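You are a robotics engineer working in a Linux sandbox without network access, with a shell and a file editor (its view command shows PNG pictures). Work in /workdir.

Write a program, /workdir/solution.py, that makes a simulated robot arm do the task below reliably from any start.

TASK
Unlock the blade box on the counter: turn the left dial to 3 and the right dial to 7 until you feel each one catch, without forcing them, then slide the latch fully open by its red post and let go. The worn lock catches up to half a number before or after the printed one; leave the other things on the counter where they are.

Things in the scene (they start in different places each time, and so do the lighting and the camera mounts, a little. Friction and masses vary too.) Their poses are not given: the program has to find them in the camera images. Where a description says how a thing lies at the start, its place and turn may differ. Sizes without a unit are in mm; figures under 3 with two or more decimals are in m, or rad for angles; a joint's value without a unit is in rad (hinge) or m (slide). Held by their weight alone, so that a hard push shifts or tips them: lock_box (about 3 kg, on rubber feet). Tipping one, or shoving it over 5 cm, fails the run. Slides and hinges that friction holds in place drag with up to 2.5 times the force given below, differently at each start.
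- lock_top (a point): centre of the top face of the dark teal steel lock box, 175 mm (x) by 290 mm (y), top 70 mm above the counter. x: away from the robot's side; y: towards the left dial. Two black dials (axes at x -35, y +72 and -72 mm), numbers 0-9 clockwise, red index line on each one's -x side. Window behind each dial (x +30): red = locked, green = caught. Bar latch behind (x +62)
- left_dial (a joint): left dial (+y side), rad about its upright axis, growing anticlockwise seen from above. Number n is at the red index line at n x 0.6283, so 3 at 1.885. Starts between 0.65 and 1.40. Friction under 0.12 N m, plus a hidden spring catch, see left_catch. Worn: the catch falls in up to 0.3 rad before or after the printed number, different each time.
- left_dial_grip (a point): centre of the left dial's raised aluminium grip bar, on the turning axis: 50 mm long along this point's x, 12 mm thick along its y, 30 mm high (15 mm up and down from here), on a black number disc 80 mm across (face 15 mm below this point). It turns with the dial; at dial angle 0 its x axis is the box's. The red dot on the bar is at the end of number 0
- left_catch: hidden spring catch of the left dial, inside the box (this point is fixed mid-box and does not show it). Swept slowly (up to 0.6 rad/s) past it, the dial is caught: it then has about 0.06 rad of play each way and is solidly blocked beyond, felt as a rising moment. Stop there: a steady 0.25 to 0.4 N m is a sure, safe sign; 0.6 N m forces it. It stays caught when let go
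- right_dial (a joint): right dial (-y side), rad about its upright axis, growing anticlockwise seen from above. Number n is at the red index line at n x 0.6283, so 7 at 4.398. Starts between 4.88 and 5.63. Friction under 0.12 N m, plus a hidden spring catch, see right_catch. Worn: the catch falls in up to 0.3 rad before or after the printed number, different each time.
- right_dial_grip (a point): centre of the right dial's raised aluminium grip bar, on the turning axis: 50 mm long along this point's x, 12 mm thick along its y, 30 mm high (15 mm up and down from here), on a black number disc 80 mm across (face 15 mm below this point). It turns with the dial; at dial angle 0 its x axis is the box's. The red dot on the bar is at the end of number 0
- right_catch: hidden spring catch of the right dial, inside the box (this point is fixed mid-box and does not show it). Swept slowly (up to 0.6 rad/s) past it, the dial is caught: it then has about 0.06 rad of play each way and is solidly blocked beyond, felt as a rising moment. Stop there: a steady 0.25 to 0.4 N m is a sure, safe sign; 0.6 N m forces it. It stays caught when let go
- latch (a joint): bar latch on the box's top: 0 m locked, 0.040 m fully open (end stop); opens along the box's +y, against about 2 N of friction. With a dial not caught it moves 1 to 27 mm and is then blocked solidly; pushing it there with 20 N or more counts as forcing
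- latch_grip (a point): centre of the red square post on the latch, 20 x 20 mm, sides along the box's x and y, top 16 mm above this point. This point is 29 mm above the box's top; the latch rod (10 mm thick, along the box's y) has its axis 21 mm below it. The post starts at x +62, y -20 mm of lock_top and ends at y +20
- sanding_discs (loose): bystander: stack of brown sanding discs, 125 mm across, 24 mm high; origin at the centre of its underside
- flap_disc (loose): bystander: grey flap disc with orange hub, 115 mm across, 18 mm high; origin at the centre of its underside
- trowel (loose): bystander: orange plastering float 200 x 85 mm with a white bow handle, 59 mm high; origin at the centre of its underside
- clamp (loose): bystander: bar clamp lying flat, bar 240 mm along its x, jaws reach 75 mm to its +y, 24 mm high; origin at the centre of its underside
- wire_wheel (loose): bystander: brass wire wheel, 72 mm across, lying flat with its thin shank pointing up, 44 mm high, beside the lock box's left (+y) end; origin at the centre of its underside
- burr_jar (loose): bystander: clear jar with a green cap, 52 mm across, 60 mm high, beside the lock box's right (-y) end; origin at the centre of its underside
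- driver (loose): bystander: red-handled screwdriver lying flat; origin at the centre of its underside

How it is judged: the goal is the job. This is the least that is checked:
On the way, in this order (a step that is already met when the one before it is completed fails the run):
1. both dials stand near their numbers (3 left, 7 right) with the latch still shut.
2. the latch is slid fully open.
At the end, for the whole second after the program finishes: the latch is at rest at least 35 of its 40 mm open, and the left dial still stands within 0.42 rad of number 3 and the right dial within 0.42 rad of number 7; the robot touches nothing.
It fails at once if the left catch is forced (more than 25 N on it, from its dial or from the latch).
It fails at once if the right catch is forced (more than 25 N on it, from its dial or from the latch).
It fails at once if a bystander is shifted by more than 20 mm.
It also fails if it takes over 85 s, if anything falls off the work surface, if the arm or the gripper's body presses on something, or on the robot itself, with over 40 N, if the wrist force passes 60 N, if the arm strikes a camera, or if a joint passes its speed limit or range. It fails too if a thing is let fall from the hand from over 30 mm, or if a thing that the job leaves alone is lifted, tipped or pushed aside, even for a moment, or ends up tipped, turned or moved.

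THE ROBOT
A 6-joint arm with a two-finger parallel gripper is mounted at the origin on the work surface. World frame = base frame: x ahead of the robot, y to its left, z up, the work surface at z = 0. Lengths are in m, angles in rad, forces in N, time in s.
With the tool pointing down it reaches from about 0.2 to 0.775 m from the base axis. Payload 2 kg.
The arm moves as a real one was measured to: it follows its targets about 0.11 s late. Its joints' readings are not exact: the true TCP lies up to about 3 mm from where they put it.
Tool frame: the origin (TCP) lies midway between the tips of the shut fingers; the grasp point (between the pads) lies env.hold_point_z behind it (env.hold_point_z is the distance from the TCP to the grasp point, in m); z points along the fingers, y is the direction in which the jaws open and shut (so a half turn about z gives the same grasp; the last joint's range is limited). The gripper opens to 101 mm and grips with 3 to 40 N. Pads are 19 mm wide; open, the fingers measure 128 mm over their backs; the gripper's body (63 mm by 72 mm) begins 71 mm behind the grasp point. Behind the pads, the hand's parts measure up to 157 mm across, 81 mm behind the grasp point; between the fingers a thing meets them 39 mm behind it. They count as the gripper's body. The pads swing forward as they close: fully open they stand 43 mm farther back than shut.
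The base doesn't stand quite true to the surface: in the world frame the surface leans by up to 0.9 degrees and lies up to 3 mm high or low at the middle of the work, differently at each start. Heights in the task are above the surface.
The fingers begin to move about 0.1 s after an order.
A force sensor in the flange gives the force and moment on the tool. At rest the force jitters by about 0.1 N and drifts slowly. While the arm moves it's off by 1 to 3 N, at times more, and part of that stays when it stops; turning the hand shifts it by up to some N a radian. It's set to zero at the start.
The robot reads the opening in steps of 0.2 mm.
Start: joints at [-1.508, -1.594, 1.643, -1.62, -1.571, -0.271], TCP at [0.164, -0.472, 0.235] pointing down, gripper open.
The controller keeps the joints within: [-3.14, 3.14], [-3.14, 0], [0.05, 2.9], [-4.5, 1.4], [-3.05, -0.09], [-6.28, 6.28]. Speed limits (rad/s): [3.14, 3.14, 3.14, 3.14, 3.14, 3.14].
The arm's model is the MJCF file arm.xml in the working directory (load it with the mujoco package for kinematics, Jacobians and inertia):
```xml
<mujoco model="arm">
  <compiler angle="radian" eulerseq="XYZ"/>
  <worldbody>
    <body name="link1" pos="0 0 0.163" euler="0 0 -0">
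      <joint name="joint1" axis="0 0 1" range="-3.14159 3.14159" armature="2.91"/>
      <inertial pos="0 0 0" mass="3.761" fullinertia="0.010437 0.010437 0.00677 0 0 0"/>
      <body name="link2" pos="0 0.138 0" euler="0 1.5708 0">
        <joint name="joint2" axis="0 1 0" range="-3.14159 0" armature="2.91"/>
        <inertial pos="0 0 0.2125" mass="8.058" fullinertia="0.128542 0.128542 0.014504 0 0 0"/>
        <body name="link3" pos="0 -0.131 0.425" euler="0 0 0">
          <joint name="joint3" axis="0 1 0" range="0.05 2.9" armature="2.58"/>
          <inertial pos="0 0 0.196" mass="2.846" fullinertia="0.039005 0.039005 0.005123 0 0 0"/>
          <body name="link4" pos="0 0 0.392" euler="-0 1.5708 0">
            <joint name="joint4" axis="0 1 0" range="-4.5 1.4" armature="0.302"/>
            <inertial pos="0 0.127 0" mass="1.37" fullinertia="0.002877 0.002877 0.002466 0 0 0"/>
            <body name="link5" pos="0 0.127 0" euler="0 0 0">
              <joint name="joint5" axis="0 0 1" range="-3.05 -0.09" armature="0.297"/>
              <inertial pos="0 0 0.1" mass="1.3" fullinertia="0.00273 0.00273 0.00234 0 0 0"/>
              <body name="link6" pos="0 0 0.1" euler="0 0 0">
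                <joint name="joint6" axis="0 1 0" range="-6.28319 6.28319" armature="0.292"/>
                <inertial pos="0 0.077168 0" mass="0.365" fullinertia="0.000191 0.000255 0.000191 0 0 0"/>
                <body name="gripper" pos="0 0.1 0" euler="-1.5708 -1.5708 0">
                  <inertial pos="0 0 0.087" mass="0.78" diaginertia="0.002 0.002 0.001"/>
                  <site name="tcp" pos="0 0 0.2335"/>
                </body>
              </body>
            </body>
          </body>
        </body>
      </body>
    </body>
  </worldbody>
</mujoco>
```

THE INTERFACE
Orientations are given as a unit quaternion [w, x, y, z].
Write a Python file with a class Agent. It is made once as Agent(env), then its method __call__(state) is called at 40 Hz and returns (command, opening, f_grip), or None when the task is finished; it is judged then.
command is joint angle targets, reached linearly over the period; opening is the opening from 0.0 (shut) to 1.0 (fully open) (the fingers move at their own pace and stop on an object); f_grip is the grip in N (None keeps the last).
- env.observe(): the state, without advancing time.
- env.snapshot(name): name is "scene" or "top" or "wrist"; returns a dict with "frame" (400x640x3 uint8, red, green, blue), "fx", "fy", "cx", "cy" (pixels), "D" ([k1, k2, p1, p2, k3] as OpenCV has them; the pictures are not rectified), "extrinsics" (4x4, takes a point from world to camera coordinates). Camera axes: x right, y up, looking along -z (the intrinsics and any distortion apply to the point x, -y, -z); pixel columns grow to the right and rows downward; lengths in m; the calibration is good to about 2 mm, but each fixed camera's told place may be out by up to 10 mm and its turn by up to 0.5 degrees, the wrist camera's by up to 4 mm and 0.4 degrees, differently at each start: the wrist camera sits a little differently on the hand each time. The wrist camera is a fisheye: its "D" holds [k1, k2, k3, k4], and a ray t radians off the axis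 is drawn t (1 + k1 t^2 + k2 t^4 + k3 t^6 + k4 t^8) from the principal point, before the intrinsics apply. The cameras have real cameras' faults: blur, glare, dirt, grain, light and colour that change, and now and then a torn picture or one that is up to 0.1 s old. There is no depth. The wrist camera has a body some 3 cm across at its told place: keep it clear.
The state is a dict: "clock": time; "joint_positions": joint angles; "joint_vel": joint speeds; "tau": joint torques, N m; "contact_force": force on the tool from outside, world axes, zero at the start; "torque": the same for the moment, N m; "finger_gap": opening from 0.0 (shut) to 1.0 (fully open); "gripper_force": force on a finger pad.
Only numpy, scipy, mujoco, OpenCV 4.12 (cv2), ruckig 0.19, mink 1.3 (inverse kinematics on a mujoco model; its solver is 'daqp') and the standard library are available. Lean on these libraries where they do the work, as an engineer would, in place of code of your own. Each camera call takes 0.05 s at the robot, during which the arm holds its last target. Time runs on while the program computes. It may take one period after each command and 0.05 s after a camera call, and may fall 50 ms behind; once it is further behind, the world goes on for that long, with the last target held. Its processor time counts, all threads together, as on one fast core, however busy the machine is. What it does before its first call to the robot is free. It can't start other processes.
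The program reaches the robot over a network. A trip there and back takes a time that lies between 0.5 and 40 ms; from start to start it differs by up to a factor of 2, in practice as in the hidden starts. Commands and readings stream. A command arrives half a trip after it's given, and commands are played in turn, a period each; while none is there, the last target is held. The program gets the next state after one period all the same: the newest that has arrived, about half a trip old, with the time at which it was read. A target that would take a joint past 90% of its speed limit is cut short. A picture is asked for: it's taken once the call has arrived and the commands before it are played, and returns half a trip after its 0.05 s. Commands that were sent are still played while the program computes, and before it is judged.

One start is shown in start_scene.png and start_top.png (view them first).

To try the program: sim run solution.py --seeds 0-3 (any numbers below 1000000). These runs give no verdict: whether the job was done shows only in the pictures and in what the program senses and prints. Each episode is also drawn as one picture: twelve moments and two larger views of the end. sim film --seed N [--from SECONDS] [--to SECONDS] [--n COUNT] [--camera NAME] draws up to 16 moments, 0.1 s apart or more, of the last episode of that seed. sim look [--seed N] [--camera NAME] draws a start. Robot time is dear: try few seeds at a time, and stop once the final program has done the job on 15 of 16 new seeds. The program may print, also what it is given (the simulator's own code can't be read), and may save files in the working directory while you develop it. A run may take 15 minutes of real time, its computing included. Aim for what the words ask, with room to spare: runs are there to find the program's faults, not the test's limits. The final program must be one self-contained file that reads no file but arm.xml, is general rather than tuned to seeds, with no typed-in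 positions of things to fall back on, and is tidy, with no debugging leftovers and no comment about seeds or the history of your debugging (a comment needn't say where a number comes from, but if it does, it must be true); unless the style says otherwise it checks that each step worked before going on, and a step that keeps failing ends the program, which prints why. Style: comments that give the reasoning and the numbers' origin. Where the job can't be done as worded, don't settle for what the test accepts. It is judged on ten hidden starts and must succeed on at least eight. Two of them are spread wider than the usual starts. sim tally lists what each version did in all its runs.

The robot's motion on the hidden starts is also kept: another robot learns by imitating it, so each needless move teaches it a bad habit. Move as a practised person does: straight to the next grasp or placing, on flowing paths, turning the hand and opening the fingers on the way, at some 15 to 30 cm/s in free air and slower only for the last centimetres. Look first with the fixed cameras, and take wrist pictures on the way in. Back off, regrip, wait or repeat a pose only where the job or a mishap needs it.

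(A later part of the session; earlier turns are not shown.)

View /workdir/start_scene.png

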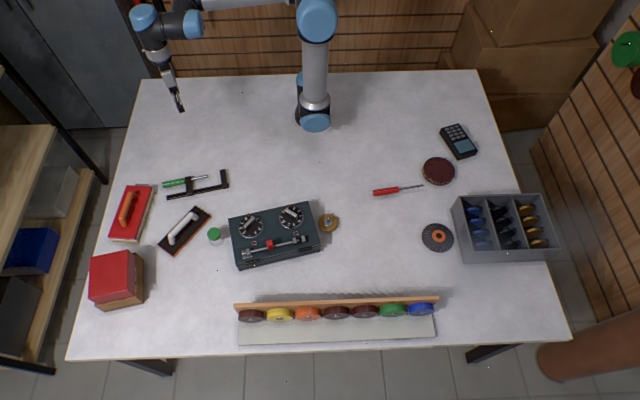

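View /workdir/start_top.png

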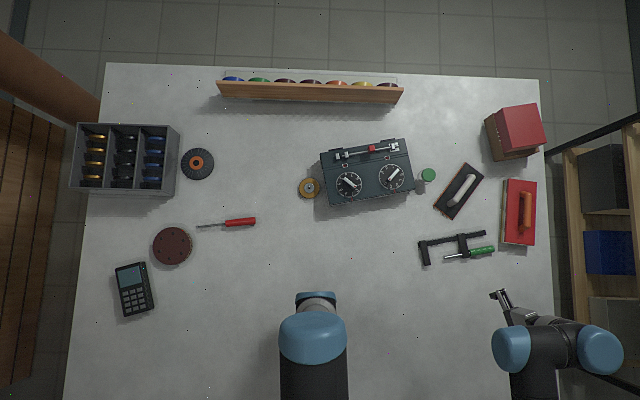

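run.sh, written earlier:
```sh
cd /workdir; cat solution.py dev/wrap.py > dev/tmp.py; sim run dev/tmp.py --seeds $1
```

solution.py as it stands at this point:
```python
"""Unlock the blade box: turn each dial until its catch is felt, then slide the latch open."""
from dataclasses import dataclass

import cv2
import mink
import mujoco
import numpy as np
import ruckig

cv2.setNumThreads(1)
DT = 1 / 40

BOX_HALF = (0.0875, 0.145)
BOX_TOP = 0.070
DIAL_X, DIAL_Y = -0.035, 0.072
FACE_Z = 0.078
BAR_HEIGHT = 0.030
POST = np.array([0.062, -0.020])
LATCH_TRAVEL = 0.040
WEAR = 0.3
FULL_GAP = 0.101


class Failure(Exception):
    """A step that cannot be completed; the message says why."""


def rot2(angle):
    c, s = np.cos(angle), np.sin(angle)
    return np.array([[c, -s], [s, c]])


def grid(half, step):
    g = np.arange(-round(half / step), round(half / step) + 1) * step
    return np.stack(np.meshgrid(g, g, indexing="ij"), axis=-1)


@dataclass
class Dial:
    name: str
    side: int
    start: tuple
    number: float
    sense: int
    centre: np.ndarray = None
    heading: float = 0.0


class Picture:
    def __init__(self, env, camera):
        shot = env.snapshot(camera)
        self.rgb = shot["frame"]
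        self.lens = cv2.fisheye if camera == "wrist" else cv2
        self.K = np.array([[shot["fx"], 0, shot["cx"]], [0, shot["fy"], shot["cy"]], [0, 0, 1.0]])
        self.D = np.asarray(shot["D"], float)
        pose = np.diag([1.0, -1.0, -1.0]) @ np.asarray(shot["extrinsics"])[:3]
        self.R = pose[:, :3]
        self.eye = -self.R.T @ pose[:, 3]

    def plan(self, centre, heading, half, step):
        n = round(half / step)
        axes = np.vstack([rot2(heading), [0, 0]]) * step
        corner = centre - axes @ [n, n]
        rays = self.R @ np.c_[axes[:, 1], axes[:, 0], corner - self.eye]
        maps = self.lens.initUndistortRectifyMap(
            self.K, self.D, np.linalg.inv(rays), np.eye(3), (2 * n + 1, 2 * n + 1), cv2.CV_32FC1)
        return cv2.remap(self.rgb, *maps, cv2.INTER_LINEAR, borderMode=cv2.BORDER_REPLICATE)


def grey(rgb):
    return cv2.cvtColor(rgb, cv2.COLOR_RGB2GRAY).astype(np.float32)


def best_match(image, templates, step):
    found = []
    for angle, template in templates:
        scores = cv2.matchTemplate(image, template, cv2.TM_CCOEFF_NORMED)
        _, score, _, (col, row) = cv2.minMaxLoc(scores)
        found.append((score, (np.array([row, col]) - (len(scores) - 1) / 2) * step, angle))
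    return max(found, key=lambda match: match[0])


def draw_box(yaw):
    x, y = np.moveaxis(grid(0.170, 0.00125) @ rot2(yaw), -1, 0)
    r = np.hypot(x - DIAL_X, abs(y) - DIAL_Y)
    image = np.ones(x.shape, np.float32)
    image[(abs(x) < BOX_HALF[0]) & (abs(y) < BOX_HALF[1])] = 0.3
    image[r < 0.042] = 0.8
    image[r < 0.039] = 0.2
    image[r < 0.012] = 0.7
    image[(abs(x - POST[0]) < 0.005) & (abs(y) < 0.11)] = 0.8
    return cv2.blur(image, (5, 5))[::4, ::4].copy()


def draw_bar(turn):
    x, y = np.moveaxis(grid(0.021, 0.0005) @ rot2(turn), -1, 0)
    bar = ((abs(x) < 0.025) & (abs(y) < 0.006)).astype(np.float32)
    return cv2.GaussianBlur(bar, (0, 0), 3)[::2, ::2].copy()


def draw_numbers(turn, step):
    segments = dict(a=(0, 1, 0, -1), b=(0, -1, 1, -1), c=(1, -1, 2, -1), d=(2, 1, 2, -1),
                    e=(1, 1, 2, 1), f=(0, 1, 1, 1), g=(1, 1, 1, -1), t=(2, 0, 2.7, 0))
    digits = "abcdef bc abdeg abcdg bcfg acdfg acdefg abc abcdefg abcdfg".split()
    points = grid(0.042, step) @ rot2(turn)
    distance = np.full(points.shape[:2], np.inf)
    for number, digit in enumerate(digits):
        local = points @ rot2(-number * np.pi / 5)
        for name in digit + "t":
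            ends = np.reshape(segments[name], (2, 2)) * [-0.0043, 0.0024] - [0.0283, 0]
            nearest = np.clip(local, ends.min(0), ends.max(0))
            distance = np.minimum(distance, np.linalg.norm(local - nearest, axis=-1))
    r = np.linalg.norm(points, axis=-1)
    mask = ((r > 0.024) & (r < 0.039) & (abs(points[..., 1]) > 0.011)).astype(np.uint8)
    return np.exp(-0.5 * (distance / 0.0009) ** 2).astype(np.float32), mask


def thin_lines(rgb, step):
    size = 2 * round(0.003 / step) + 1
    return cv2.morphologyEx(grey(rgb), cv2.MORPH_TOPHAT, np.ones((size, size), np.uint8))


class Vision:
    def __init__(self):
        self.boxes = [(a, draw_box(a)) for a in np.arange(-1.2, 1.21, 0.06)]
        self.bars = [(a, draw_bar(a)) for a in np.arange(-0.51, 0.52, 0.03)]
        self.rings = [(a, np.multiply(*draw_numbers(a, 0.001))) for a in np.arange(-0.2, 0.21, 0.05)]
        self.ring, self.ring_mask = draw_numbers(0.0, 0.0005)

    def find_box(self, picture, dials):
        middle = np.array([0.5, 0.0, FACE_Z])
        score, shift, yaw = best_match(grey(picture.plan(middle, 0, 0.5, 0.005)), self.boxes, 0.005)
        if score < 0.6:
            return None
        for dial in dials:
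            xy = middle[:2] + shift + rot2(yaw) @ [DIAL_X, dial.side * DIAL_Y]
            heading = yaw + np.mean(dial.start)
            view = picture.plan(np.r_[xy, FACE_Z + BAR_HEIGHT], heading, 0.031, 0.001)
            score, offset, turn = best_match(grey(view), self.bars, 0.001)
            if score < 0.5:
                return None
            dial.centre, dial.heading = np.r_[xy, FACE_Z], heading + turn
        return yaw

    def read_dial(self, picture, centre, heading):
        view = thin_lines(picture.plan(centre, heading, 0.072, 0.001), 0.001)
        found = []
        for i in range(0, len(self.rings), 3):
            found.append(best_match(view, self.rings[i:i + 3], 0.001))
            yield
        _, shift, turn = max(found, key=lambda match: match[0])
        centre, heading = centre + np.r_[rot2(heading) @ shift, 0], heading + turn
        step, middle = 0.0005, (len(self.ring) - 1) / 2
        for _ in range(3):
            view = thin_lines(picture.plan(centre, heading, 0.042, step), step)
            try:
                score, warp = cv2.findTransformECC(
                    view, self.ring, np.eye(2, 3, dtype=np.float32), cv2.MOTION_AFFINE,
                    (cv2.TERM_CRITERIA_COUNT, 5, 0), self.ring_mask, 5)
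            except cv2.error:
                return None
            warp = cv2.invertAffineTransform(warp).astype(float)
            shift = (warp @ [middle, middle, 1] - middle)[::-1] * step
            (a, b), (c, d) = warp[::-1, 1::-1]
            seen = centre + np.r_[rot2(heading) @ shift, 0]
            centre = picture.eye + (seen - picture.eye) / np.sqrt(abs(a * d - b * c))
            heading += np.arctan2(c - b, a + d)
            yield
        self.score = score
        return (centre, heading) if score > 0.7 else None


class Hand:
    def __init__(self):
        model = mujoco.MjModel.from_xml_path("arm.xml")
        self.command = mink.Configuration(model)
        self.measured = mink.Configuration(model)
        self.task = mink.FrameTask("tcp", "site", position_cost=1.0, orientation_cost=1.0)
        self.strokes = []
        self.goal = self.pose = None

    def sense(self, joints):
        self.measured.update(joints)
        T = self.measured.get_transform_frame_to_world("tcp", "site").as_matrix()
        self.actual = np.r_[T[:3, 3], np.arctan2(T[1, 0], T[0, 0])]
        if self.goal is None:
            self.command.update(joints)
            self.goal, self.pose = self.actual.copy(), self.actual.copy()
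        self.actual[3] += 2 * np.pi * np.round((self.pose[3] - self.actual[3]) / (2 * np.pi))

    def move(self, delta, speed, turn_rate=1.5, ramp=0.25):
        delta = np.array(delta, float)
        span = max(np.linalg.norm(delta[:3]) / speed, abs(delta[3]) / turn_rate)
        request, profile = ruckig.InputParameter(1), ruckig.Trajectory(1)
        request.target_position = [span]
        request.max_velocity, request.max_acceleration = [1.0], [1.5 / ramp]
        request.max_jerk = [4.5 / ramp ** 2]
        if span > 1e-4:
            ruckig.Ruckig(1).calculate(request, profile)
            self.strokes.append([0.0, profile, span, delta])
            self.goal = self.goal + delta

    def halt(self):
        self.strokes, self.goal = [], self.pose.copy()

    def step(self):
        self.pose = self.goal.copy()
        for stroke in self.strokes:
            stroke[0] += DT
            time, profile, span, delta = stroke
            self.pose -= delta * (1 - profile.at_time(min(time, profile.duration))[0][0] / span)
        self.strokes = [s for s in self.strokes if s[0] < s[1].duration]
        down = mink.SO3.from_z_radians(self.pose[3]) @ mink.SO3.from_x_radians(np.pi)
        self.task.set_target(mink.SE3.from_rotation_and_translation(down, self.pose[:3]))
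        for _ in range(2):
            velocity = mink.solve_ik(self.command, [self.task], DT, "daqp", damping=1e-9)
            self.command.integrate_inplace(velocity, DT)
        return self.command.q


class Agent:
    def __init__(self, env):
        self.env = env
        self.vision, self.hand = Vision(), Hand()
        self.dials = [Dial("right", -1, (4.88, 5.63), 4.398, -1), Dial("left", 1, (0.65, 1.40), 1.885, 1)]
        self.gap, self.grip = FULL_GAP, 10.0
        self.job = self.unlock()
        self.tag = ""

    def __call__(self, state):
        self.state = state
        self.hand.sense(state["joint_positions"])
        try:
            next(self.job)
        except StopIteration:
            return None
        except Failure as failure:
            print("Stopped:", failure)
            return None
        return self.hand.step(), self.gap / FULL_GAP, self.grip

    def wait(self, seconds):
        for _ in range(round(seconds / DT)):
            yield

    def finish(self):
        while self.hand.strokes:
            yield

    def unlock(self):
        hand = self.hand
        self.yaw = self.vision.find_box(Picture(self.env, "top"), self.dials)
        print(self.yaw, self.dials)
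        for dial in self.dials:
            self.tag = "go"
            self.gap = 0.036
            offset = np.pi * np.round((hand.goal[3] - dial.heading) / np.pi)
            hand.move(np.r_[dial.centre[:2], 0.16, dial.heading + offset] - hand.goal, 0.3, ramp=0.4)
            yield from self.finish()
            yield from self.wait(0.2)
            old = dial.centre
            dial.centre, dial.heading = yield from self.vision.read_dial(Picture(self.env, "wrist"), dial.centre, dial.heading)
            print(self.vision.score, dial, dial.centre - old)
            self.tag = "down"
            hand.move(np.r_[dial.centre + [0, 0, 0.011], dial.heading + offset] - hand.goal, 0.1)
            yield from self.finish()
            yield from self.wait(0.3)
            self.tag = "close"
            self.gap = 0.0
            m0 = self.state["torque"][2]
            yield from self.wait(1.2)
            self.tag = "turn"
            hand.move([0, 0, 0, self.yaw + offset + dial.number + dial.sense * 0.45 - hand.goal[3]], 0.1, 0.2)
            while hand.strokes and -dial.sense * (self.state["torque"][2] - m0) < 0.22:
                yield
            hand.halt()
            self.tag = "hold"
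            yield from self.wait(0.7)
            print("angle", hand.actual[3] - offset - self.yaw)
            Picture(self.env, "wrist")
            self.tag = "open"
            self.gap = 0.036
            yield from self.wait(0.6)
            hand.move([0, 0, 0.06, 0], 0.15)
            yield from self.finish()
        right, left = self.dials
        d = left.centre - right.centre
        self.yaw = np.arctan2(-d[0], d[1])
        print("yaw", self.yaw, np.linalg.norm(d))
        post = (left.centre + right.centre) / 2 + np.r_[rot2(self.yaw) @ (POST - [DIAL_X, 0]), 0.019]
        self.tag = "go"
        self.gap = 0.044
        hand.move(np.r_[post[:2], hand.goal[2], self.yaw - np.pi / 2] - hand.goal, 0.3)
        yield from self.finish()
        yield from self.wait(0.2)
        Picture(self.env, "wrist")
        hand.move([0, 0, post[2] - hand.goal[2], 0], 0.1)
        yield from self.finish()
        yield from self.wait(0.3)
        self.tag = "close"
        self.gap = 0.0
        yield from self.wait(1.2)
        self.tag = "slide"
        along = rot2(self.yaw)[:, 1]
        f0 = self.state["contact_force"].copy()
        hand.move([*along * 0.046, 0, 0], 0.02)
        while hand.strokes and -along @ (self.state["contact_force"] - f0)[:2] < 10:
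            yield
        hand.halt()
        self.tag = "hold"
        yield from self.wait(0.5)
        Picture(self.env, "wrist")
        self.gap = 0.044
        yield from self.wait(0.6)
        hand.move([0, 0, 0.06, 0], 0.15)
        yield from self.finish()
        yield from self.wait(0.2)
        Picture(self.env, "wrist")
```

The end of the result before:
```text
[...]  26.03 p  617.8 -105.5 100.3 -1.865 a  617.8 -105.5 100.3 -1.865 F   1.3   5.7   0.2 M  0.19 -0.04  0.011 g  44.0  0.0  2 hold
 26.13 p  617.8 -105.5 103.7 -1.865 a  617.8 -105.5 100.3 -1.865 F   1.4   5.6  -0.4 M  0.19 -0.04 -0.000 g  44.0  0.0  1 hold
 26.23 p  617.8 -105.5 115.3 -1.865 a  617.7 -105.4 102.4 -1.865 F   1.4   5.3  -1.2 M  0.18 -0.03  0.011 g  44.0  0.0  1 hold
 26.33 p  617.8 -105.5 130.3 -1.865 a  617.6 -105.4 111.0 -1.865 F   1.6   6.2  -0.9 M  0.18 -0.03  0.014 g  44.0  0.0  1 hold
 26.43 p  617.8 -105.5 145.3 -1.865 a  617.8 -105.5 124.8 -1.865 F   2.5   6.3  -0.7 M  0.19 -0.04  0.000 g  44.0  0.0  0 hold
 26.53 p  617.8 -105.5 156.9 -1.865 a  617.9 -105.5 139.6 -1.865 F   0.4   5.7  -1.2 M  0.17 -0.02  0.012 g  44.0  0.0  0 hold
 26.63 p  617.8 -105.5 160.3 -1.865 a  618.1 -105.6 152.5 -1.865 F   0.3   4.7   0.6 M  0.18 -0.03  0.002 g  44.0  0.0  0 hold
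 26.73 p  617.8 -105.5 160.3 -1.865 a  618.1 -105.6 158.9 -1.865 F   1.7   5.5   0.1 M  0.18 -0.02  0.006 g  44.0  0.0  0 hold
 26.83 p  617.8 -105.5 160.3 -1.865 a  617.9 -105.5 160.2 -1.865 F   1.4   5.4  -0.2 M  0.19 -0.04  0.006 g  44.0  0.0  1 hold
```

```bash
cd /workdir; cat > solution.py <<'E'
"""Unlock the blade box: turn each dial until its catch is felt, then slide the latch open.

A fixed camera finds the box and the grip bars. On the way in to each dial, one wrist picture of
its ring of numbers gives its centre, height and angle. The rest is done by feel: the hand yields
sideways so that it never drags the box, and stops on the moment of a catch or the force of the
latch's end stop. The hand points straight down throughout, so a pose is (x, y, z, yaw).

The job is a generator that yields once per control period. Units are m, rad, N and s.
"""
from dataclasses import dataclass

import cv2
import mink
import mujoco
import numpy as np
import ruckig

DT = 1 / 40
LAG = 0.15              # 0.11 s of arm lag plus a network trip
FULL_GAP = 0.101

# The box, in its own frame; from the task unless marked as measured.
BOX_HALF = (0.0875, 0.145)
DIAL_X, DIAL_Y = -0.035, 0.072
FACE_Z = 0.078          # number discs above the counter, measured with the wrist camera
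BAR_HEIGHT, BAR_WIDTH = 0.030, 0.012
POST = np.array([0.062, -0.020])
POST_TOP, POST_WIDTH = 0.115, 0.020
LATCH_TRAVEL = 0.040
WEAR, PLAY = 0.3, 0.06

# Grasping.
DEPTH = 0.019           # tips below the top of bar or post: leaves 11 mm or more under them
CLEARANCE = 0.012       # each side of bar or post; the wrist camera is out by about half of that
LIGHT_GRIP, GRIP = 4.0, 10.0    # light until centred, so that one early finger cannot push the box
LOOK_HEIGHT = 0.095     # tips above the disc; much lower and the fingers hide numbers
FREE_SPEED = 0.28

# Feeling. The force reading shifts by several N as the hand turns, the tilting moment by the
# equivalent of about 1 N, so the side force on the tips is taken from the moment.
LEVER = 0.31            # measured: tilting moment per side force on the tips
STIFFNESS = 3500.0      # measured: N/m of arm and fingers, sideways
YIELD_RATE = 3.0        # 1/s; about 0.5 / LAG, the fastest that does not ring

# Turning. The grasp winds up by about 6 N m/rad (measured), so the lag adds 0.18 N m at the
# search rate: easing off from ALERT peaks inside the task's safe 0.25 to 0.4 N m.
FAST_RATE, SEARCH_RATE = 0.5, 0.2
ALERT, CAUGHT, PRESS = 0.20, 0.28, 0.33
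PRESS_GAIN = 0.5        # rad/s per N m: YIELD_RATE over the wind-up stiffness
ANGLE_DOUBT = 0.06      # allowance for error in the box's yaw

# Sliding. The lag adds STIFFNESS * LAG * speed, 10 N at the faster speed, so that even a
# blocked latch gets under the 20 N that would force it. Friction is at most 2.5 * 2 N.
SLIDE_SPEED, SEAT_SPEED = 0.020, 0.008
STOP_FORCE = 8.0


class Failure(Exception):
    """A step that did not work; the message says why."""


@dataclass
class Dial:
    name: str
    side: int                   # sign of its y on the box
    start: float                # middle of its range of starting angles
    number: float               # angle of the printed number
    centre: np.ndarray = None   # of the disc's face, in the world
    heading: float = 0.0        # of the grip bar, in the world: box yaw + dial angle


def rot2(angle):
    c, s = np.cos(angle), np.sin(angle)
    return np.array([[c, -s], [s, c]])


# ------------------------------------------------------------------------------------ seeing

class Picture:
    """One camera picture with its calibration."""

    def __init__(self, env, camera):
        shot = env.snapshot(camera)
        self.grey = cv2.cvtColor(shot["frame"], cv2.COLOR_RGB2GRAY).astype(np.float32)
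        self.lens = cv2.fisheye if camera == "wrist" else cv2
        self.K = np.array([[shot["fx"], 0, shot["cx"]], [0, shot["fy"], shot["cy"]], [0, 0, 1.0]])
        self.D = np.asarray(shot["D"], float)
        pose = np.diag([1.0, -1.0, -1.0]) @ np.asarray(shot["extrinsics"])[:3]  # OpenCV's axes
        self.R = pose[:, :3]
        self.eye = -self.R.T @ pose[:, 3]

    def plan(self, centre, heading, half, step):
        """The level plane through centre, drawn to scale, its row index growing along heading."""
        n = round(half / step)
        axes = np.vstack([rot2(heading), [0, 0]]) * step
        corner = centre - axes @ [n, n]
        pixel_to_ray = self.R @ np.c_[axes[:, 1], axes[:, 0], corner - self.eye]
        maps = self.lens.initUndistortRectifyMap(
            self.K, self.D, np.linalg.inv(pixel_to_ray), np.eye(3), (2 * n + 1,) * 2, cv2.CV_32FC1)
        return cv2.remap(self.grey, *maps, cv2.INTER_LINEAR, borderMode=cv2.BORDER_REPLICATE)

    def markings(self, centre, heading, half, step):
        """A plan that keeps only bright lines under 6 mm wide: numbers, but no glare or shade."""
        kernel = np.ones((2 * round(0.003 / step) + 1,) * 2, np.uint8)
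        return cv2.morphologyEx(self.plan(centre, heading, half, step), cv2.MORPH_TOPHAT, kernel)


def grid(half, step, turn):
    """The pixels of a plan, as coordinates in a frame that is turned within it."""
    g = np.arange(-round(half / step), round(half / step) + 1) * step
    return np.stack(np.meshgrid(g, g, indexing="ij"), axis=-1) @ rot2(turn)


def draw_box(yaw):
    """Rough brightness of the box on the pale counter, at 5 mm a pixel."""
    x, y = np.moveaxis(grid(0.170, 0.00125, yaw), -1, 0)
    r = np.hypot(x - DIAL_X, abs(y) - DIAL_Y)
    image = np.ones(x.shape, np.float32)
    image[(abs(x) < BOX_HALF[0]) & (abs(y) < BOX_HALF[1])] = 0.3
    image[r < 0.042] = 0.8                                      # bezels
    image[r < 0.039] = 0.2                                      # discs
    image[r < 0.012] = 0.7                                      # bars, at any angle
    image[(abs(x - POST[0]) < 0.005) & (abs(y) < 0.11)] = 0.8   # latch rod
    return cv2.blur(image, (5, 5))[::4, ::4].copy()


def draw_bar(turn):
    """The top of a grip bar, at 1 mm a pixel, blurred as the fixed cameras show it."""
    x, y = np.moveaxis(grid(0.024, 0.0005, turn), -1, 0)
    bar = (abs(x) < 0.025) & (abs(y) < BAR_WIDTH / 2)
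    return cv2.GaussianBlur(bar.astype(np.float32), (0, 0), 3)[::2, ::2].copy()


def draw_numbers(turn, step):
    """A dial's ring of seven-segment numbers, and a mask of the part that its bar never hides.

    The sizes were fitted to wrist pictures and scaled to the known spacing of the dials.
    """
    # Ends of each segment: half-heights down from the top, half-widths to the left; t is the tick.
    segments = dict(a=(0, 1, 0, -1), b=(0, -1, 1, -1), c=(1, -1, 2, -1), d=(2, 1, 2, -1),
                    e=(1, 1, 2, 1), f=(0, 1, 1, 1), g=(1, 1, 1, -1), t=(2, 0, 2.7, 0))
    digits = "abcdef bc abdeg abcdg bcfg acdfg acdefg abc abcdefg abcdfg".split()
    points = grid(0.042, step, turn)
    distance = np.full(points.shape[:2], np.inf)
    for number, digit in enumerate(digits):
        local = points @ rot2(-number * np.pi / 5)
        for name in digit + "t":
            ends = np.reshape(segments[name], (2, 2)) * [-0.0043, 0.0024] - [0.0283, 0]
            nearest = np.clip(local, ends.min(0), ends.max(0))
            distance = np.minimum(distance, np.linalg.norm(local - nearest, axis=-1))
    r = np.linalg.norm(points, axis=-1)
    mask = (r > 0.024) & (r < 0.039) & (abs(points[..., 1]) > 0.011)
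    return np.exp(-0.5 * (distance / 0.0009) ** 2).astype(np.float32), mask.astype(np.uint8)


def best_match(plan, templates, step):
    """Score, x and y from the plan's middle, and angle of the best (angle, template) pair."""
    found = []
    for angle, template in templates:
        scores = cv2.matchTemplate(plan, template, cv2.TM_CCOEFF_NORMED)
        _, score, _, (column, row) = cv2.minMaxLoc(scores)
        found.append((score, *(np.array([row, column]) - (len(scores) - 1) / 2) * step, angle))
    return max(found)


class Vision:
    """Finds the box and reads its dials, by matching drawings of them."""

    def __init__(self):
        cv2.setNumThreads(1)
        self.boxes = [(a, draw_box(a)) for a in np.linspace(-1.2, 1.2, 49)]
        self.bars = [(a, draw_bar(a)) for a in np.linspace(-0.51, 0.51, 35)]
        self.rings = [(a, np.multiply(*draw_numbers(a, 0.001)))
                      for a in sorted(np.linspace(-0.78, 0.78, 27), key=abs)]
        self.ring, self.ring_mask = draw_numbers(0.0, 0.0005)

    def find_box(self, picture, dials):
        """Places the dials roughly and returns the box's yaw, or None if there is no good match."""
        ahead = np.array([0.5, 0.0, FACE_Z])    # middle of a metre square that covers the reach
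        score, *shift, yaw = best_match(picture.plan(ahead, 0, 0.5, 0.005), self.boxes, 0.005)
        if score < 0.6:
            return None
        for dial in dials:
            dial.centre = ahead + [*(shift + rot2(yaw) @ [DIAL_X, dial.side * DIAL_Y]), 0]
            plan = picture.plan(dial.centre + [0, 0, BAR_HEIGHT], yaw + dial.start, 0.032, 0.001)
            score, _, _, turn = best_match(plan, self.bars, 0.001)
            # A bar that is too dull to see is left to the wrist camera.
            dial.heading = yaw + dial.start + (turn if score > 0.5 else 0.0)
        return yaw

    def read_dial(self, picture, centre, heading):
        """Returns a dial's centre and heading, or None. Yields often, so the arm keeps moving."""
        plan = picture.markings(centre, heading, 0.075, 0.001)
        for rings in (self.rings[:5], self.rings):      # the likely angles first
            found = []
            for i in range(0, len(rings), 3):
                found.append(best_match(plan, rings[i:i + 3], 0.001))
                yield
            _, *shift, turn = max(found)
            fit = yield from self.fit_numbers(
                picture, centre + [*rot2(heading) @ shift, 0], heading + turn)
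            if fit:
                return fit
        return None

    def fit_numbers(self, picture, centre, heading):
        step, middle = 0.0005, (len(self.ring) - 1) / 2
        for _ in range(3):
            try:
                score, warp = cv2.findTransformECC(
                    picture.markings(centre, heading, 0.042, step), self.ring,
                    np.eye(2, 3, dtype=np.float32), cv2.MOTION_AFFINE,
                    (cv2.TERM_CRITERIA_COUNT, 4, 0), self.ring_mask, 5)
            except cv2.error:
                return None
            warp = cv2.invertAffineTransform(warp).astype(float)
            shift = (warp @ [middle, middle, 1] - middle)[::-1] * step
            (a, b), (c, d) = warp[::-1, 1::-1]
            # A ring that looks larger than drawn is that much nearer along the line of sight.
            seen = centre + [*rot2(heading) @ shift, 0]
            centre = picture.eye + (seen - picture.eye) / np.sqrt(abs(a * d - b * c))
            heading += np.arctan2(c - b, a + d)
            yield
        self.score = score
        # Clear pictures score about 0.95. Counter, arm and camera together explain 15 mm of height.
        return (centre, heading) if score > 0.8 and abs(centre[2] - FACE_Z) < 0.015 else None


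# ------------------------------------------------------------------------------------ moving

@dataclass
class Stroke:
    """A straight, jerk-limited move from rest to rest."""
    delta: np.ndarray
    span: float                 # the time it would take at full speed
    profile: ruckig.Trajectory
    time: float = 0.0

    def time_left(self):
        return max(0.0, self.profile.duration - self.time)

    def way_left(self):
        done = self.profile.at_time(min(self.time, self.profile.duration))[0][0]
        return self.delta * (1 - done / self.span)


class Hand:
    """The commanded pose as a sum of strokes; strokes that overlap in time round the corners."""

    def __init__(self):
        model = mujoco.MjModel.from_xml_path("arm.xml")
        self.commanded, self.measured = mink.Configuration(model), mink.Configuration(model)
        self.task = mink.FrameTask("tcp", "site", position_cost=1.0, orientation_cost=1.0)
        self.strokes = []
        self.goal = None        # where the strokes end; contact moves shift it directly
        self.pose = None        # commanded now
        self.actual = None      # from the joint readings

    def sense(self, joints):
        self.measured.update(joints)
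        tcp = self.measured.get_transform_frame_to_world("tcp", "site").as_matrix()
        self.actual = np.r_[tcp[:3, 3], np.arctan2(tcp[1, 0], tcp[0, 0])]
        if self.goal is None:
            self.commanded.update(joints)
            self.goal, self.pose = self.actual.copy(), self.actual.copy()
        self.actual[3] += 2 * np.pi * np.round((self.pose[3] - self.actual[3]) / (2 * np.pi))

    def yaw_for(self, heading):
        """The nearest yaw at which the pads lie along heading; a half turn is the same grasp."""
        return heading + np.pi * np.round((self.goal[3] - heading) / np.pi)

    def move(self, speed, ramp, xy=None, z=None, yaw=None):
        """Adds a stroke to the given coordinates; it takes about ramp seconds to get up to speed."""
        goal = self.goal.copy()
        for index, value in ((slice(2), xy), (2, z), (3, yaw)):
            if value is not None:
                goal[index] = value
        delta = goal - self.goal
        # Turning at 1.5 rad/s is under half of the joints' speed limit.
        span = max(np.linalg.norm(delta[:3]) / speed, abs(delta[3]) / 1.5, DT)
        request, profile = ruckig.InputParameter(1), ruckig.Trajectory(1)
        request.target_position, request.max_velocity = [span], [1.0]
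        request.max_acceleration, request.max_jerk = [1.5 / ramp], [4.5 / ramp ** 2]
        ruckig.Ruckig(1).calculate(request, profile)
        self.strokes.append(Stroke(delta, span, profile))
        self.goal = goal
        return self.strokes[-1]

    def halt(self):
        self.strokes, self.goal = [], self.pose.copy()

    def step(self):
        """Advances one period and returns the joint targets."""
        for stroke in self.strokes:
            stroke.time += DT
        self.strokes = [stroke for stroke in self.strokes if stroke.time_left() > 0]
        self.pose = self.goal - sum(stroke.way_left() for stroke in self.strokes)
        down = mink.SO3.from_z_radians(self.pose[3]) @ mink.SO3.from_x_radians(np.pi)
        self.task.set_target(mink.SE3.from_rotation_and_translation(down, self.pose[:3]))
        for _ in range(2):
            velocity = mink.solve_ik(self.commanded, [self.task], DT, "daqp", damping=1e-9)
            self.commanded.integrate_inplace(velocity, DT)
        return self.commanded.q


# ------------------------------------------------------------------------------------ the job

class Agent:
    def __init__(self, env):
        self.env, self.vision, self.hand = env, Vision(), Hand()
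        # The right dial is nearer to the hand's starting place, so it comes first.
        self.dials = [Dial("right", -1, start=5.255, number=4.398),
                      Dial("left", +1, start=1.025, number=1.885)]
        self.yaw = 0.0                  # of the box
        self.gap, self.grip = FULL_GAP, LIGHT_GRIP
        self.state = None
        self.zero = np.zeros(3)         # moment reading with nothing touched
        self.job = self.unlock()

    def __call__(self, state):
        self.state = state
        self.hand.sense(state["joint_positions"])
        try:
            next(self.job)
        except StopIteration:
            return None
        return self.hand.step(), self.gap / FULL_GAP, self.grip

    def unlock(self):
        try:
            self.survey()
            for dial in self.dials:
                yield from self.try_twice(self.set_dial, dial)
            yield from self.open_latch()
            print("The box is unlocked.")
        except Failure as failure:
            print("Stopped:", failure)
        if self.gap == 0:
            yield from self.release(POST_WIDTH)
        self.hand.move(0.15, 0.25, z=max(self.hand.goal[2], POST_TOP + 0.040))
        yield from self.until(lambda: not self.hand.strokes)
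        yield from self.wait(LAG)

    def try_twice(self, step, *arguments):
        try:
            yield from step(*arguments)
        except Failure as failure:
            print("Trying again:", failure)
            yield from step(*arguments)

    def wait(self, seconds):
        for _ in range(round(seconds / DT)):
            yield

    def until(self, condition):
        while not condition():
            yield

    # Feeling

    def moment(self):
        return self.state["torque"] - self.zero

    def side_force(self):
        mx, my, _ = self.moment()
        return np.array([-my, mx]) / LEVER

    def give_way(self, force):
        """Moves the hand for one period so as to shed a side force."""
        self.hand.goal[:2] += np.clip(YIELD_RATE * force / STIFFNESS, -0.015, 0.015) * DT

    def opening(self):
        return self.state["finger_gap"] * FULL_GAP

    # Reaching and grasping

    def survey(self):
        for camera in ("top", "top", "scene", "top", "scene"):     # a picture may be torn
            self.yaw = self.vision.find_box(Picture(self.env, camera), self.dials)
            if self.yaw is not None:
                return
        raise Failure("the fixed cameras do not show the box")

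    def travel(self, xy, z, heading, width):
        """Sets off to a pose over the box, in an arc if the tips are still among its parts."""
        hand = self.hand
        self.gap = width + 2 * CLEARANCE
        if hand.pose[2] < POST_TOP + 0.010:
            hand.move(0.20, 0.2, z=z)
            yield from self.until(lambda: hand.pose[2] > min(POST_TOP, z - 0.005))
        return hand.move(FREE_SPEED, 0.35, xy=xy, z=z, yaw=hand.yaw_for(heading))

    def descend(self, z):
        """Lowers the open fingers, stopping if they land on something."""
        hand, unloaded = self.hand, self.state["contact_force"][2]
        hand.move(0.08, 0.25, z=z)
        while hand.strokes or hand.actual[2] > z + 0.001:
            if self.state["contact_force"][2] - unloaded > 10:      # motion alone reads up to 3 N
                hand.halt()
                raise Failure("the fingers landed on something")
            yield

    def grasp(self, width, name):
        """Shuts the fingers lightly, lets them centre the hand, then grips."""
        self.gap, self.grip = 0.0, LIGHT_GRIP
        readings = []
        for _ in range(4):      # the fingers take 0.1 s to start, so nothing is touched yet
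            yield
            readings.append(self.state["torque"])
        self.zero = np.mean(readings, axis=0)
        for _ in range(round(2.5 / DT)):
            force = self.side_force()
            self.give_way(force)
            if (abs(self.opening() - width) < 0.003 and self.state["gripper_force"] > LIGHT_GRIP / 2
                    and np.linalg.norm(force) < 2.5):
                self.grip = GRIP
                yield from self.wait(0.1)
                return
            yield
        yield from self.release(width)
        raise Failure(f"the fingers did not close on the {name}")

    def release(self, width):
        self.gap = width + 2 * CLEARANCE
        for _ in range(round(1.0 / DT)):
            if self.opening() > width + 0.004:
                return
            yield

    # The dials

    def set_dial(self, dial):
        hand = self.hand
        stroke = yield from self.travel(
            dial.centre[:2], dial.centre[2] + LOOK_HEIGHT, dial.heading, BAR_WIDTH)
        # The picture is taken while sinking slowly straight down, so that one that is 0.1 s old
        # is out by a few mm in height and not at all sideways.
        yield from self.until(lambda: stroke.time_left() < 0.2)
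        hand.move(0.035, 0.2, z=hand.goal[2] - 0.025)
        yield from self.wait(0.2 + LAG)
        yield from self.look_at(dial)
        hand.move(0.12, 0.2, xy=dial.centre[:2], yaw=hand.yaw_for(dial.heading))
        yield from self.until(lambda: all(s.time_left() < 0.45 for s in hand.strokes))
        yield from self.descend(dial.centre[2] + BAR_HEIGHT - DEPTH)
        yield from self.grasp(BAR_WIDTH, f"{dial.name} dial")

        self.track = []
        sense = np.sign(dial.number - dial.start)
        caught = (yield from self.sweep(dial, sense)) or (yield from self.sweep(dial, -sense))
        A = np.vstack([np.c_[np.eye(2), rot2(t[2])] for t in self.track])
        fit = np.linalg.lstsq(A, np.ravel([t[:2] for t in self.track]), rcond=None)[0]
        print("felt", (rot2(self.track[0][2]).T @ (fit[:2] - dial.centre[:2]) * 1e3).round(1), (fit[2:] * 1e3).round(1))
        yield from self.release(BAR_WIDTH)
        if not caught:
            raise Failure(f"the {dial.name} dial did not catch")
        print(f"The {dial.name} dial caught at {dial.heading - self.yaw:.2f} rad.")

    def look_at(self, dial):
        for _ in range(4):
            fit = yield from self.vision.read_dial(
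                Picture(self.env, "wrist"), dial.centre, dial.heading)
            if fit:
                # The fixed camera's error is much the same for both dials.
                shift = fit[0] - dial.centre
                print("look", round(self.vision.score, 3), (shift * 1e3).round(1), round(fit[1] - dial.heading, 3), "angle", round(fit[1] - self.yaw, 2))
                for other in self.dials[self.dials.index(dial):]:
                    other.centre = other.centre + shift
                dial.heading = fit[1]
                return
        raise Failure(f"the wrist camera cannot read the {dial.name} dial")

    def sweep(self, dial, sense):
        """Turns the held dial one way through the worn range; True once it is steadily blocked."""
        hand = self.hand
        rate, steady = 0.0, 0.0
        for _ in range(round(12.0 / DT)):
            past = sense * (dial.heading - self.yaw - dial.number)
            moment = -sense * self.moment()[2]
            steady = steady + DT if moment > CAUGHT else 0.0
            if steady > 0.3:
                return True
            if moment > ALERT:
                # A catch holds this gentle press; a mere rough spot gives way to it.
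                wanted = PRESS_GAIN * (PRESS - moment)
            elif past > WEAR + PLAY + 2 * ANGLE_DOUBT:      # twice: once more for lag and wind-up
                return False
            else:
                wanted = FAST_RATE if past < -WEAR - ANGLE_DOUBT else SEARCH_RATE
            rate = min(wanted, rate + 2.0 * DT)     # gather speed smoothly, shed it at once
            hand.goal[3] += sense * rate * DT
            dial.heading += sense * rate * DT
            force = self.side_force()
            self.give_way(force)
            self.track.append([*hand.actual[:2] + force / 7000, hand.actual[3]])
            yield
        return False

    # The latch

    def open_latch(self):
        hand, (right, left) = self.hand, self.dials
        along = left.centre[:2] - right.centre[:2]
        print("yaw", self.yaw, np.arctan2(-along[0], along[1]), np.linalg.norm(along))
        middle = (left.centre + right.centre) / 2
        post = middle[:2] + rot2(self.yaw) @ (POST - [DIAL_X, 0])
        top = middle[2] - FACE_Z + POST_TOP
        across, along = rot2(self.yaw).T
        stroke = yield from self.travel(post, top + 0.022, self.yaw + np.pi / 2, POST_WIDTH)
        yield from self.until(lambda: stroke.time_left() < 0.25)
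        yield from self.descend(top - DEPTH)
        yield from self.grasp(POST_WIDTH, "latch post")

        start, speed = hand.goal[:2].copy(), 0.0
        while -along @ self.side_force() < STOP_FORCE:
            sent = along @ (hand.goal[:2] - start)
            if sent > LATCH_TRAVEL + 0.015:
                raise Failure("the latch's end stop was not felt")
            speed = min(SLIDE_SPEED if sent < LATCH_TRAVEL else SEAT_SPEED, speed + 0.1 * DT)
            hand.goal[:2] += along * speed * DT
            self.give_way(across * (across @ self.side_force()))
            yield
        yield from self.wait(LAG)
        slid = along @ (hand.goal[:2] - start + self.side_force() / STIFFNESS)
        print("slid", slid)
        if slid < LATCH_TRAVEL - 0.003:
            raise Failure(f"the latch is blocked after {slid * 1000:.0f} mm")
E
sed -i 's/^@dataclass$/@dataclass(eq=False)/' solution.py
cat > dev/plot.py <<'E'
import pickle,sys,glob,os,numpy as np,cv2
fs=sorted(glob.glob('dev/r_*.pkl'),key=os.path.getmtime)[-int(sys.argv[1]):]
R=[]
for f in fs:
    L=pickle.load(open(f,'rb'))['log']; im=np.full((300,1800,3),255,np.uint8)
    t=np.array([l['clock'] for l in L]); M=np.array([l['torque'] for l in L]); P=np.array([l['act'] for l in L])
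    for y in (-.4,-.25,0,.25,.4): cv2.line(im,(0,int(150-y*300)),(1800,int(150-y*300)),(210,210,210))
    for s in range(25): cv2.line(im,(s*75,0),(s*75,300),(235,235,235))
    v=np.r_[0,np.linalg.norm(np.diff(P[:,:3],axis=0),axis=1)/np.maximum(np.diff(t),1e-3)]
    for y,c in ((M[:,2],(0,0,255)),(M[:,0]/.31/30,(0,160,0)),(M[:,1]/.31/30,(255,0,0)),(v-.48,(0,0,0)),(np.array([l['gripper_force'] for l in L])/30,(0,170,255))):
        cv2.polylines(im,[np.c_[t*75,150-y*300].astype(np.int32)],False,c,1,cv2.LINE_AA)
    cv2.putText(im,f,(5,15),0,.5,(0,0,0)); R.append(im)
cv2.imwrite('dev/m.png',np.vstack(R))
E
sh dev/run.sh 0-3; python dev/plot.py 4
```

View /workdir/dev/m.png

```text
seed 0: ran (22.27 s, 0.05 s of it while the program computed)
  peaks (forces smoothed over 0.04 s; joint_speed as a share of its limit): {'wrist_N': 13.64, 'joint_speed': 0.23}
  printed:
    look 0.973 [-6.6  0.4  2.4] 0.035 angle 5.59
    felt [2.9 0.8] [-2.9  0.1]
    The right dial caught at 4.44 rad.
    look 0.964 [1.4 2.4 1.8] 0.018 angle 1.28
    felt [3.2 1.3] [-3.1 -0. ]
    The left dial caught at 2.08 rad.
    yaw -0.30000000000000004 -0.30454778705743274 0.14668530090406653
    slid 0.038935852616994
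    The box is unlocked.
    /workdir/dev/r_215651001.pkl
seed 1: ran (25.26 s, 0.05 s of it while the program computed)
  peaks (forces smoothed over 0.04 s; joint_speed as a share of its limit): {'wrist_N': 11.87, 'joint_speed': 0.32}
  printed:
    look 0.962 [11.7 -9.3 -0.3] 0.029 angle 5.19
    felt [ 2.5 -2.5] [-2.5  0.1]
    The right dial caught at 4.21 rad.
    look 0.955 [ 4.2 -1.6 -0.3] 0.004 angle 0.88
    felt [ 2.6 -1.7] [-2.7 -0.1]
    The left dial caught at 2.20 rad.
    yaw 0.09999999999999987 0.07139570755068374 0.14208218089328542
    slid 0.039255394202785045
    The box is unlocked.
    /workdir/dev/r_215655859.pkl
seed 2: ran (24.48 s, 0.05 s of it while the program computed)
  peaks (forces smoothed over 0.04 s; joint_speed as a share of its limit): {'wrist_N': 13.69, 'joint_speed': 0.22}
  printed:
    look 0.961 [-10.9  -0.7  -1. ] 0.032 angle 5.44
    felt [3.7 1.1] [-3.8  0.1]
    The right dial caught at 4.05 rad.
    look 0.961 [3.6 2.8 2. ] 0.022 angle 1.11
    felt [4.1 1.7] [-4.   0.1]
    The left dial caught at 1.82 rad.
    yaw -0.10000000000000009 -0.1223008156131168 0.14719665142244884
    slid 0.03890777332260217
    The box is unlocked.
    /workdir/dev/r_215652547.pkl
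seed 3: ran (23.62 s)
  peaks (forces smoothed over 0.04 s; joint_speed as a share of its limit): {'wrist_N': 11.03, 'joint_speed': 0.28}
  printed:
    look 0.937 [ 0.5  5.2 -1.4] 0.045 angle 5.21
    felt [ 0.4 -0.2] [-0.4 -0. ]
    The right dial caught at 4.09 rad.
    look 0.967 [1.5 1.8 0.7] 0.001 angle 0.73
    felt [1.2 0.2] [-1.1 -0. ]
    The left dial caught at 1.98 rad.
    yaw 0.3999999999999999 0.3859642689710951 0.1450885065783984
    slid 0.039134785289577576
    The box is unlocked.
    /workdir/dev/r_215648638.pkl
seed 0 drawn, picture: /workdir/pics/film_10_0.png
seed 1 drawn, picture: /workdir/pics/film_10_1.png
seed 2 drawn, picture: /workdir/pics/film_10_2.png
seed 3 drawn, picture: /workdir/pics/film_10_3.png
4 run
```

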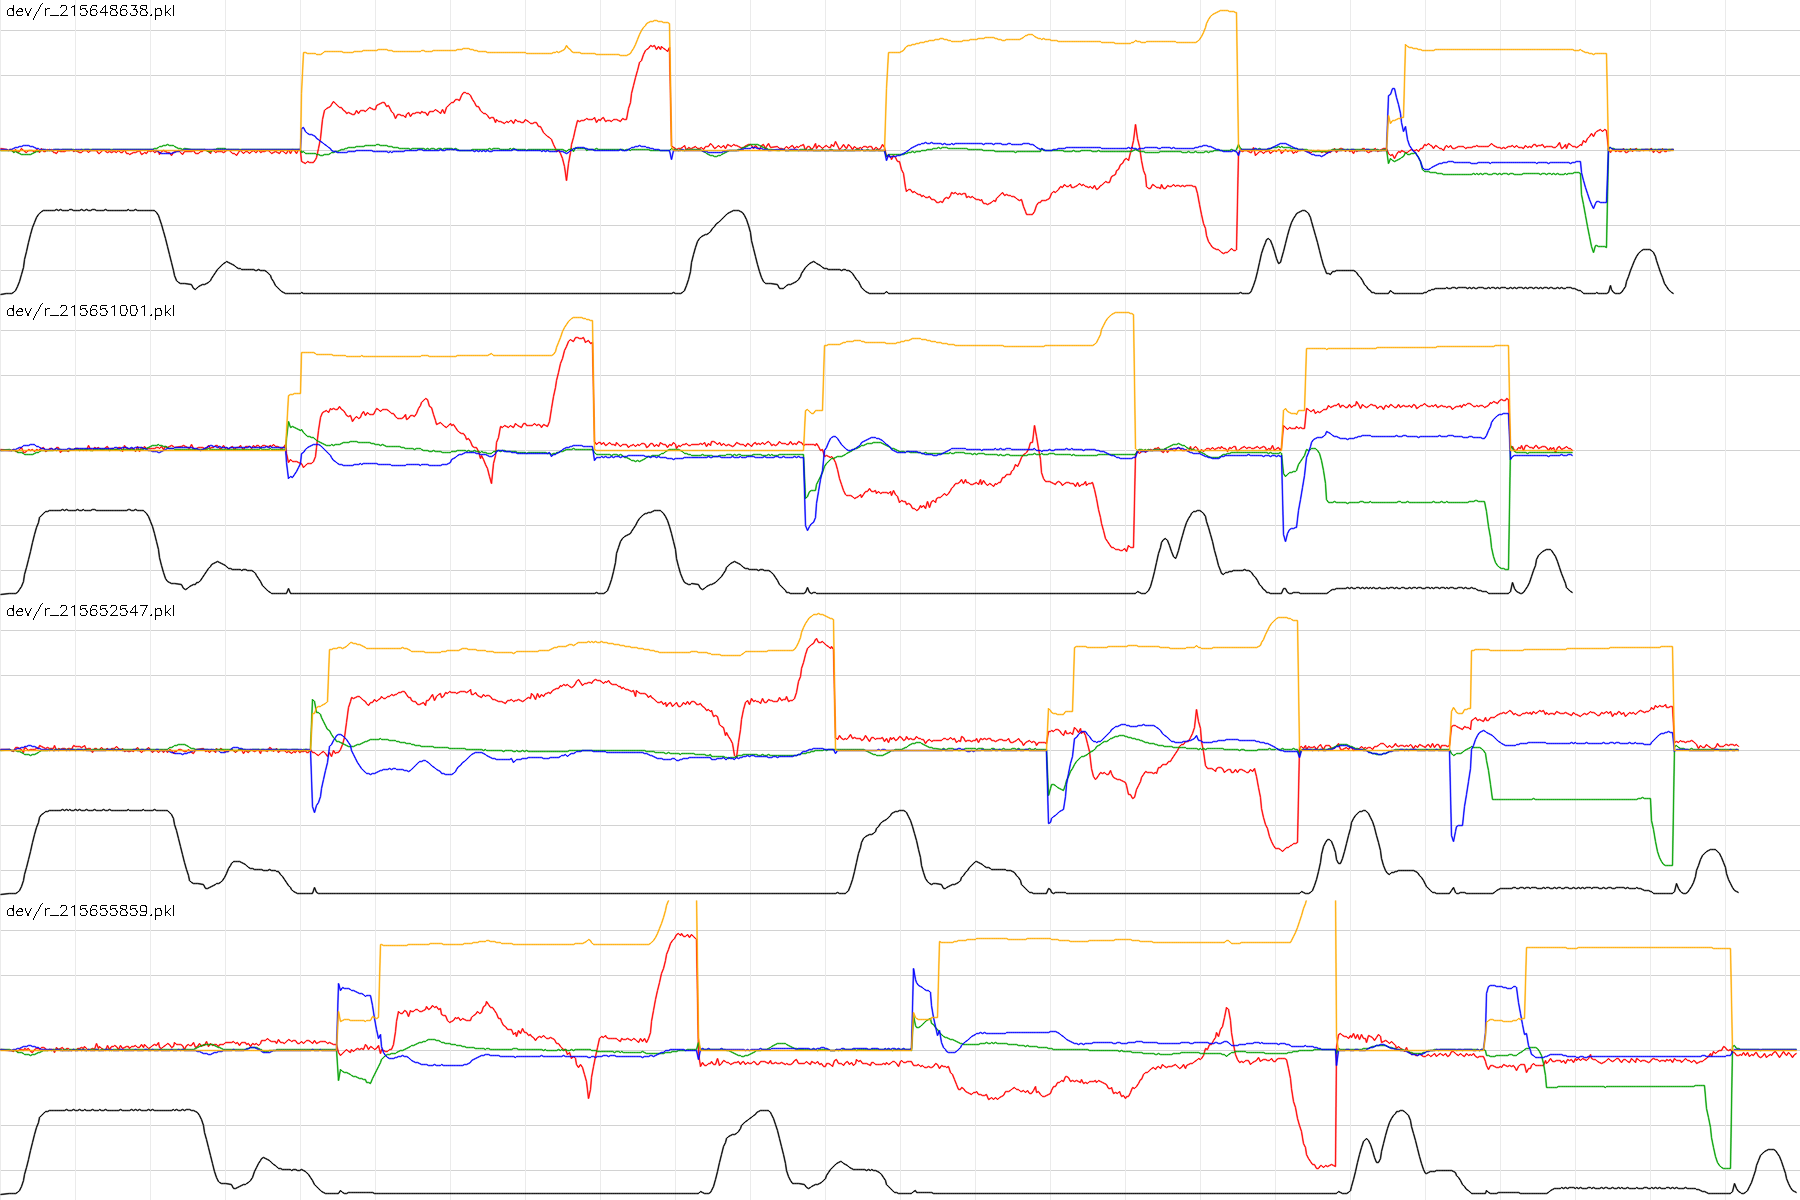

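View /workdir/pics/film_10_2.png

```bash
cd /workdir; sim film --seed 2 --from 9 --to 24.4 --n 12 --camera wrist
```

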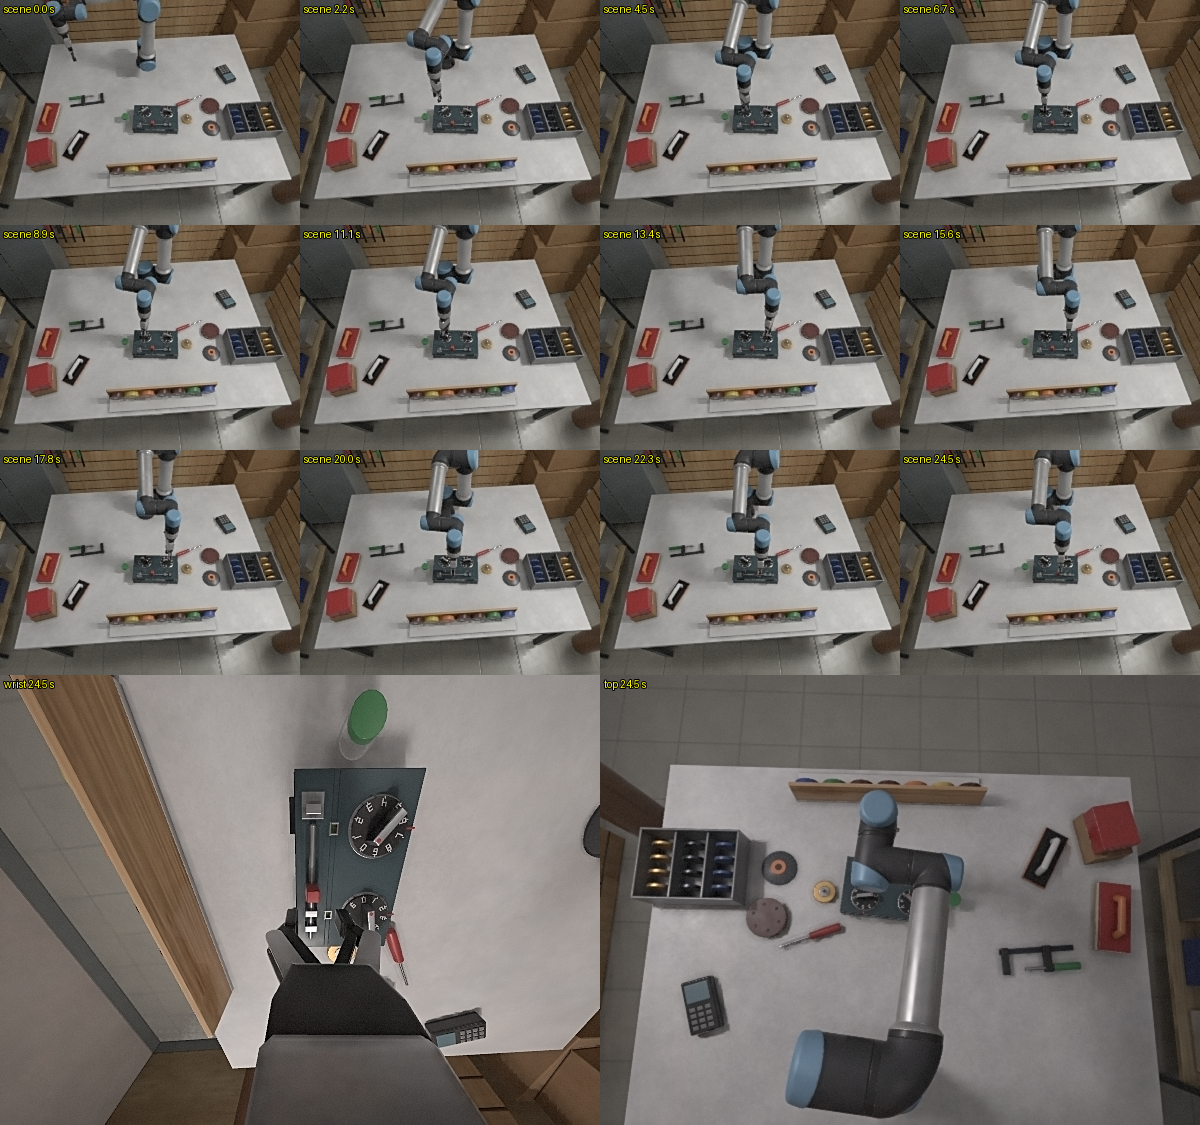

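```text
picture: /workdir/pics/part_0_2.png
```

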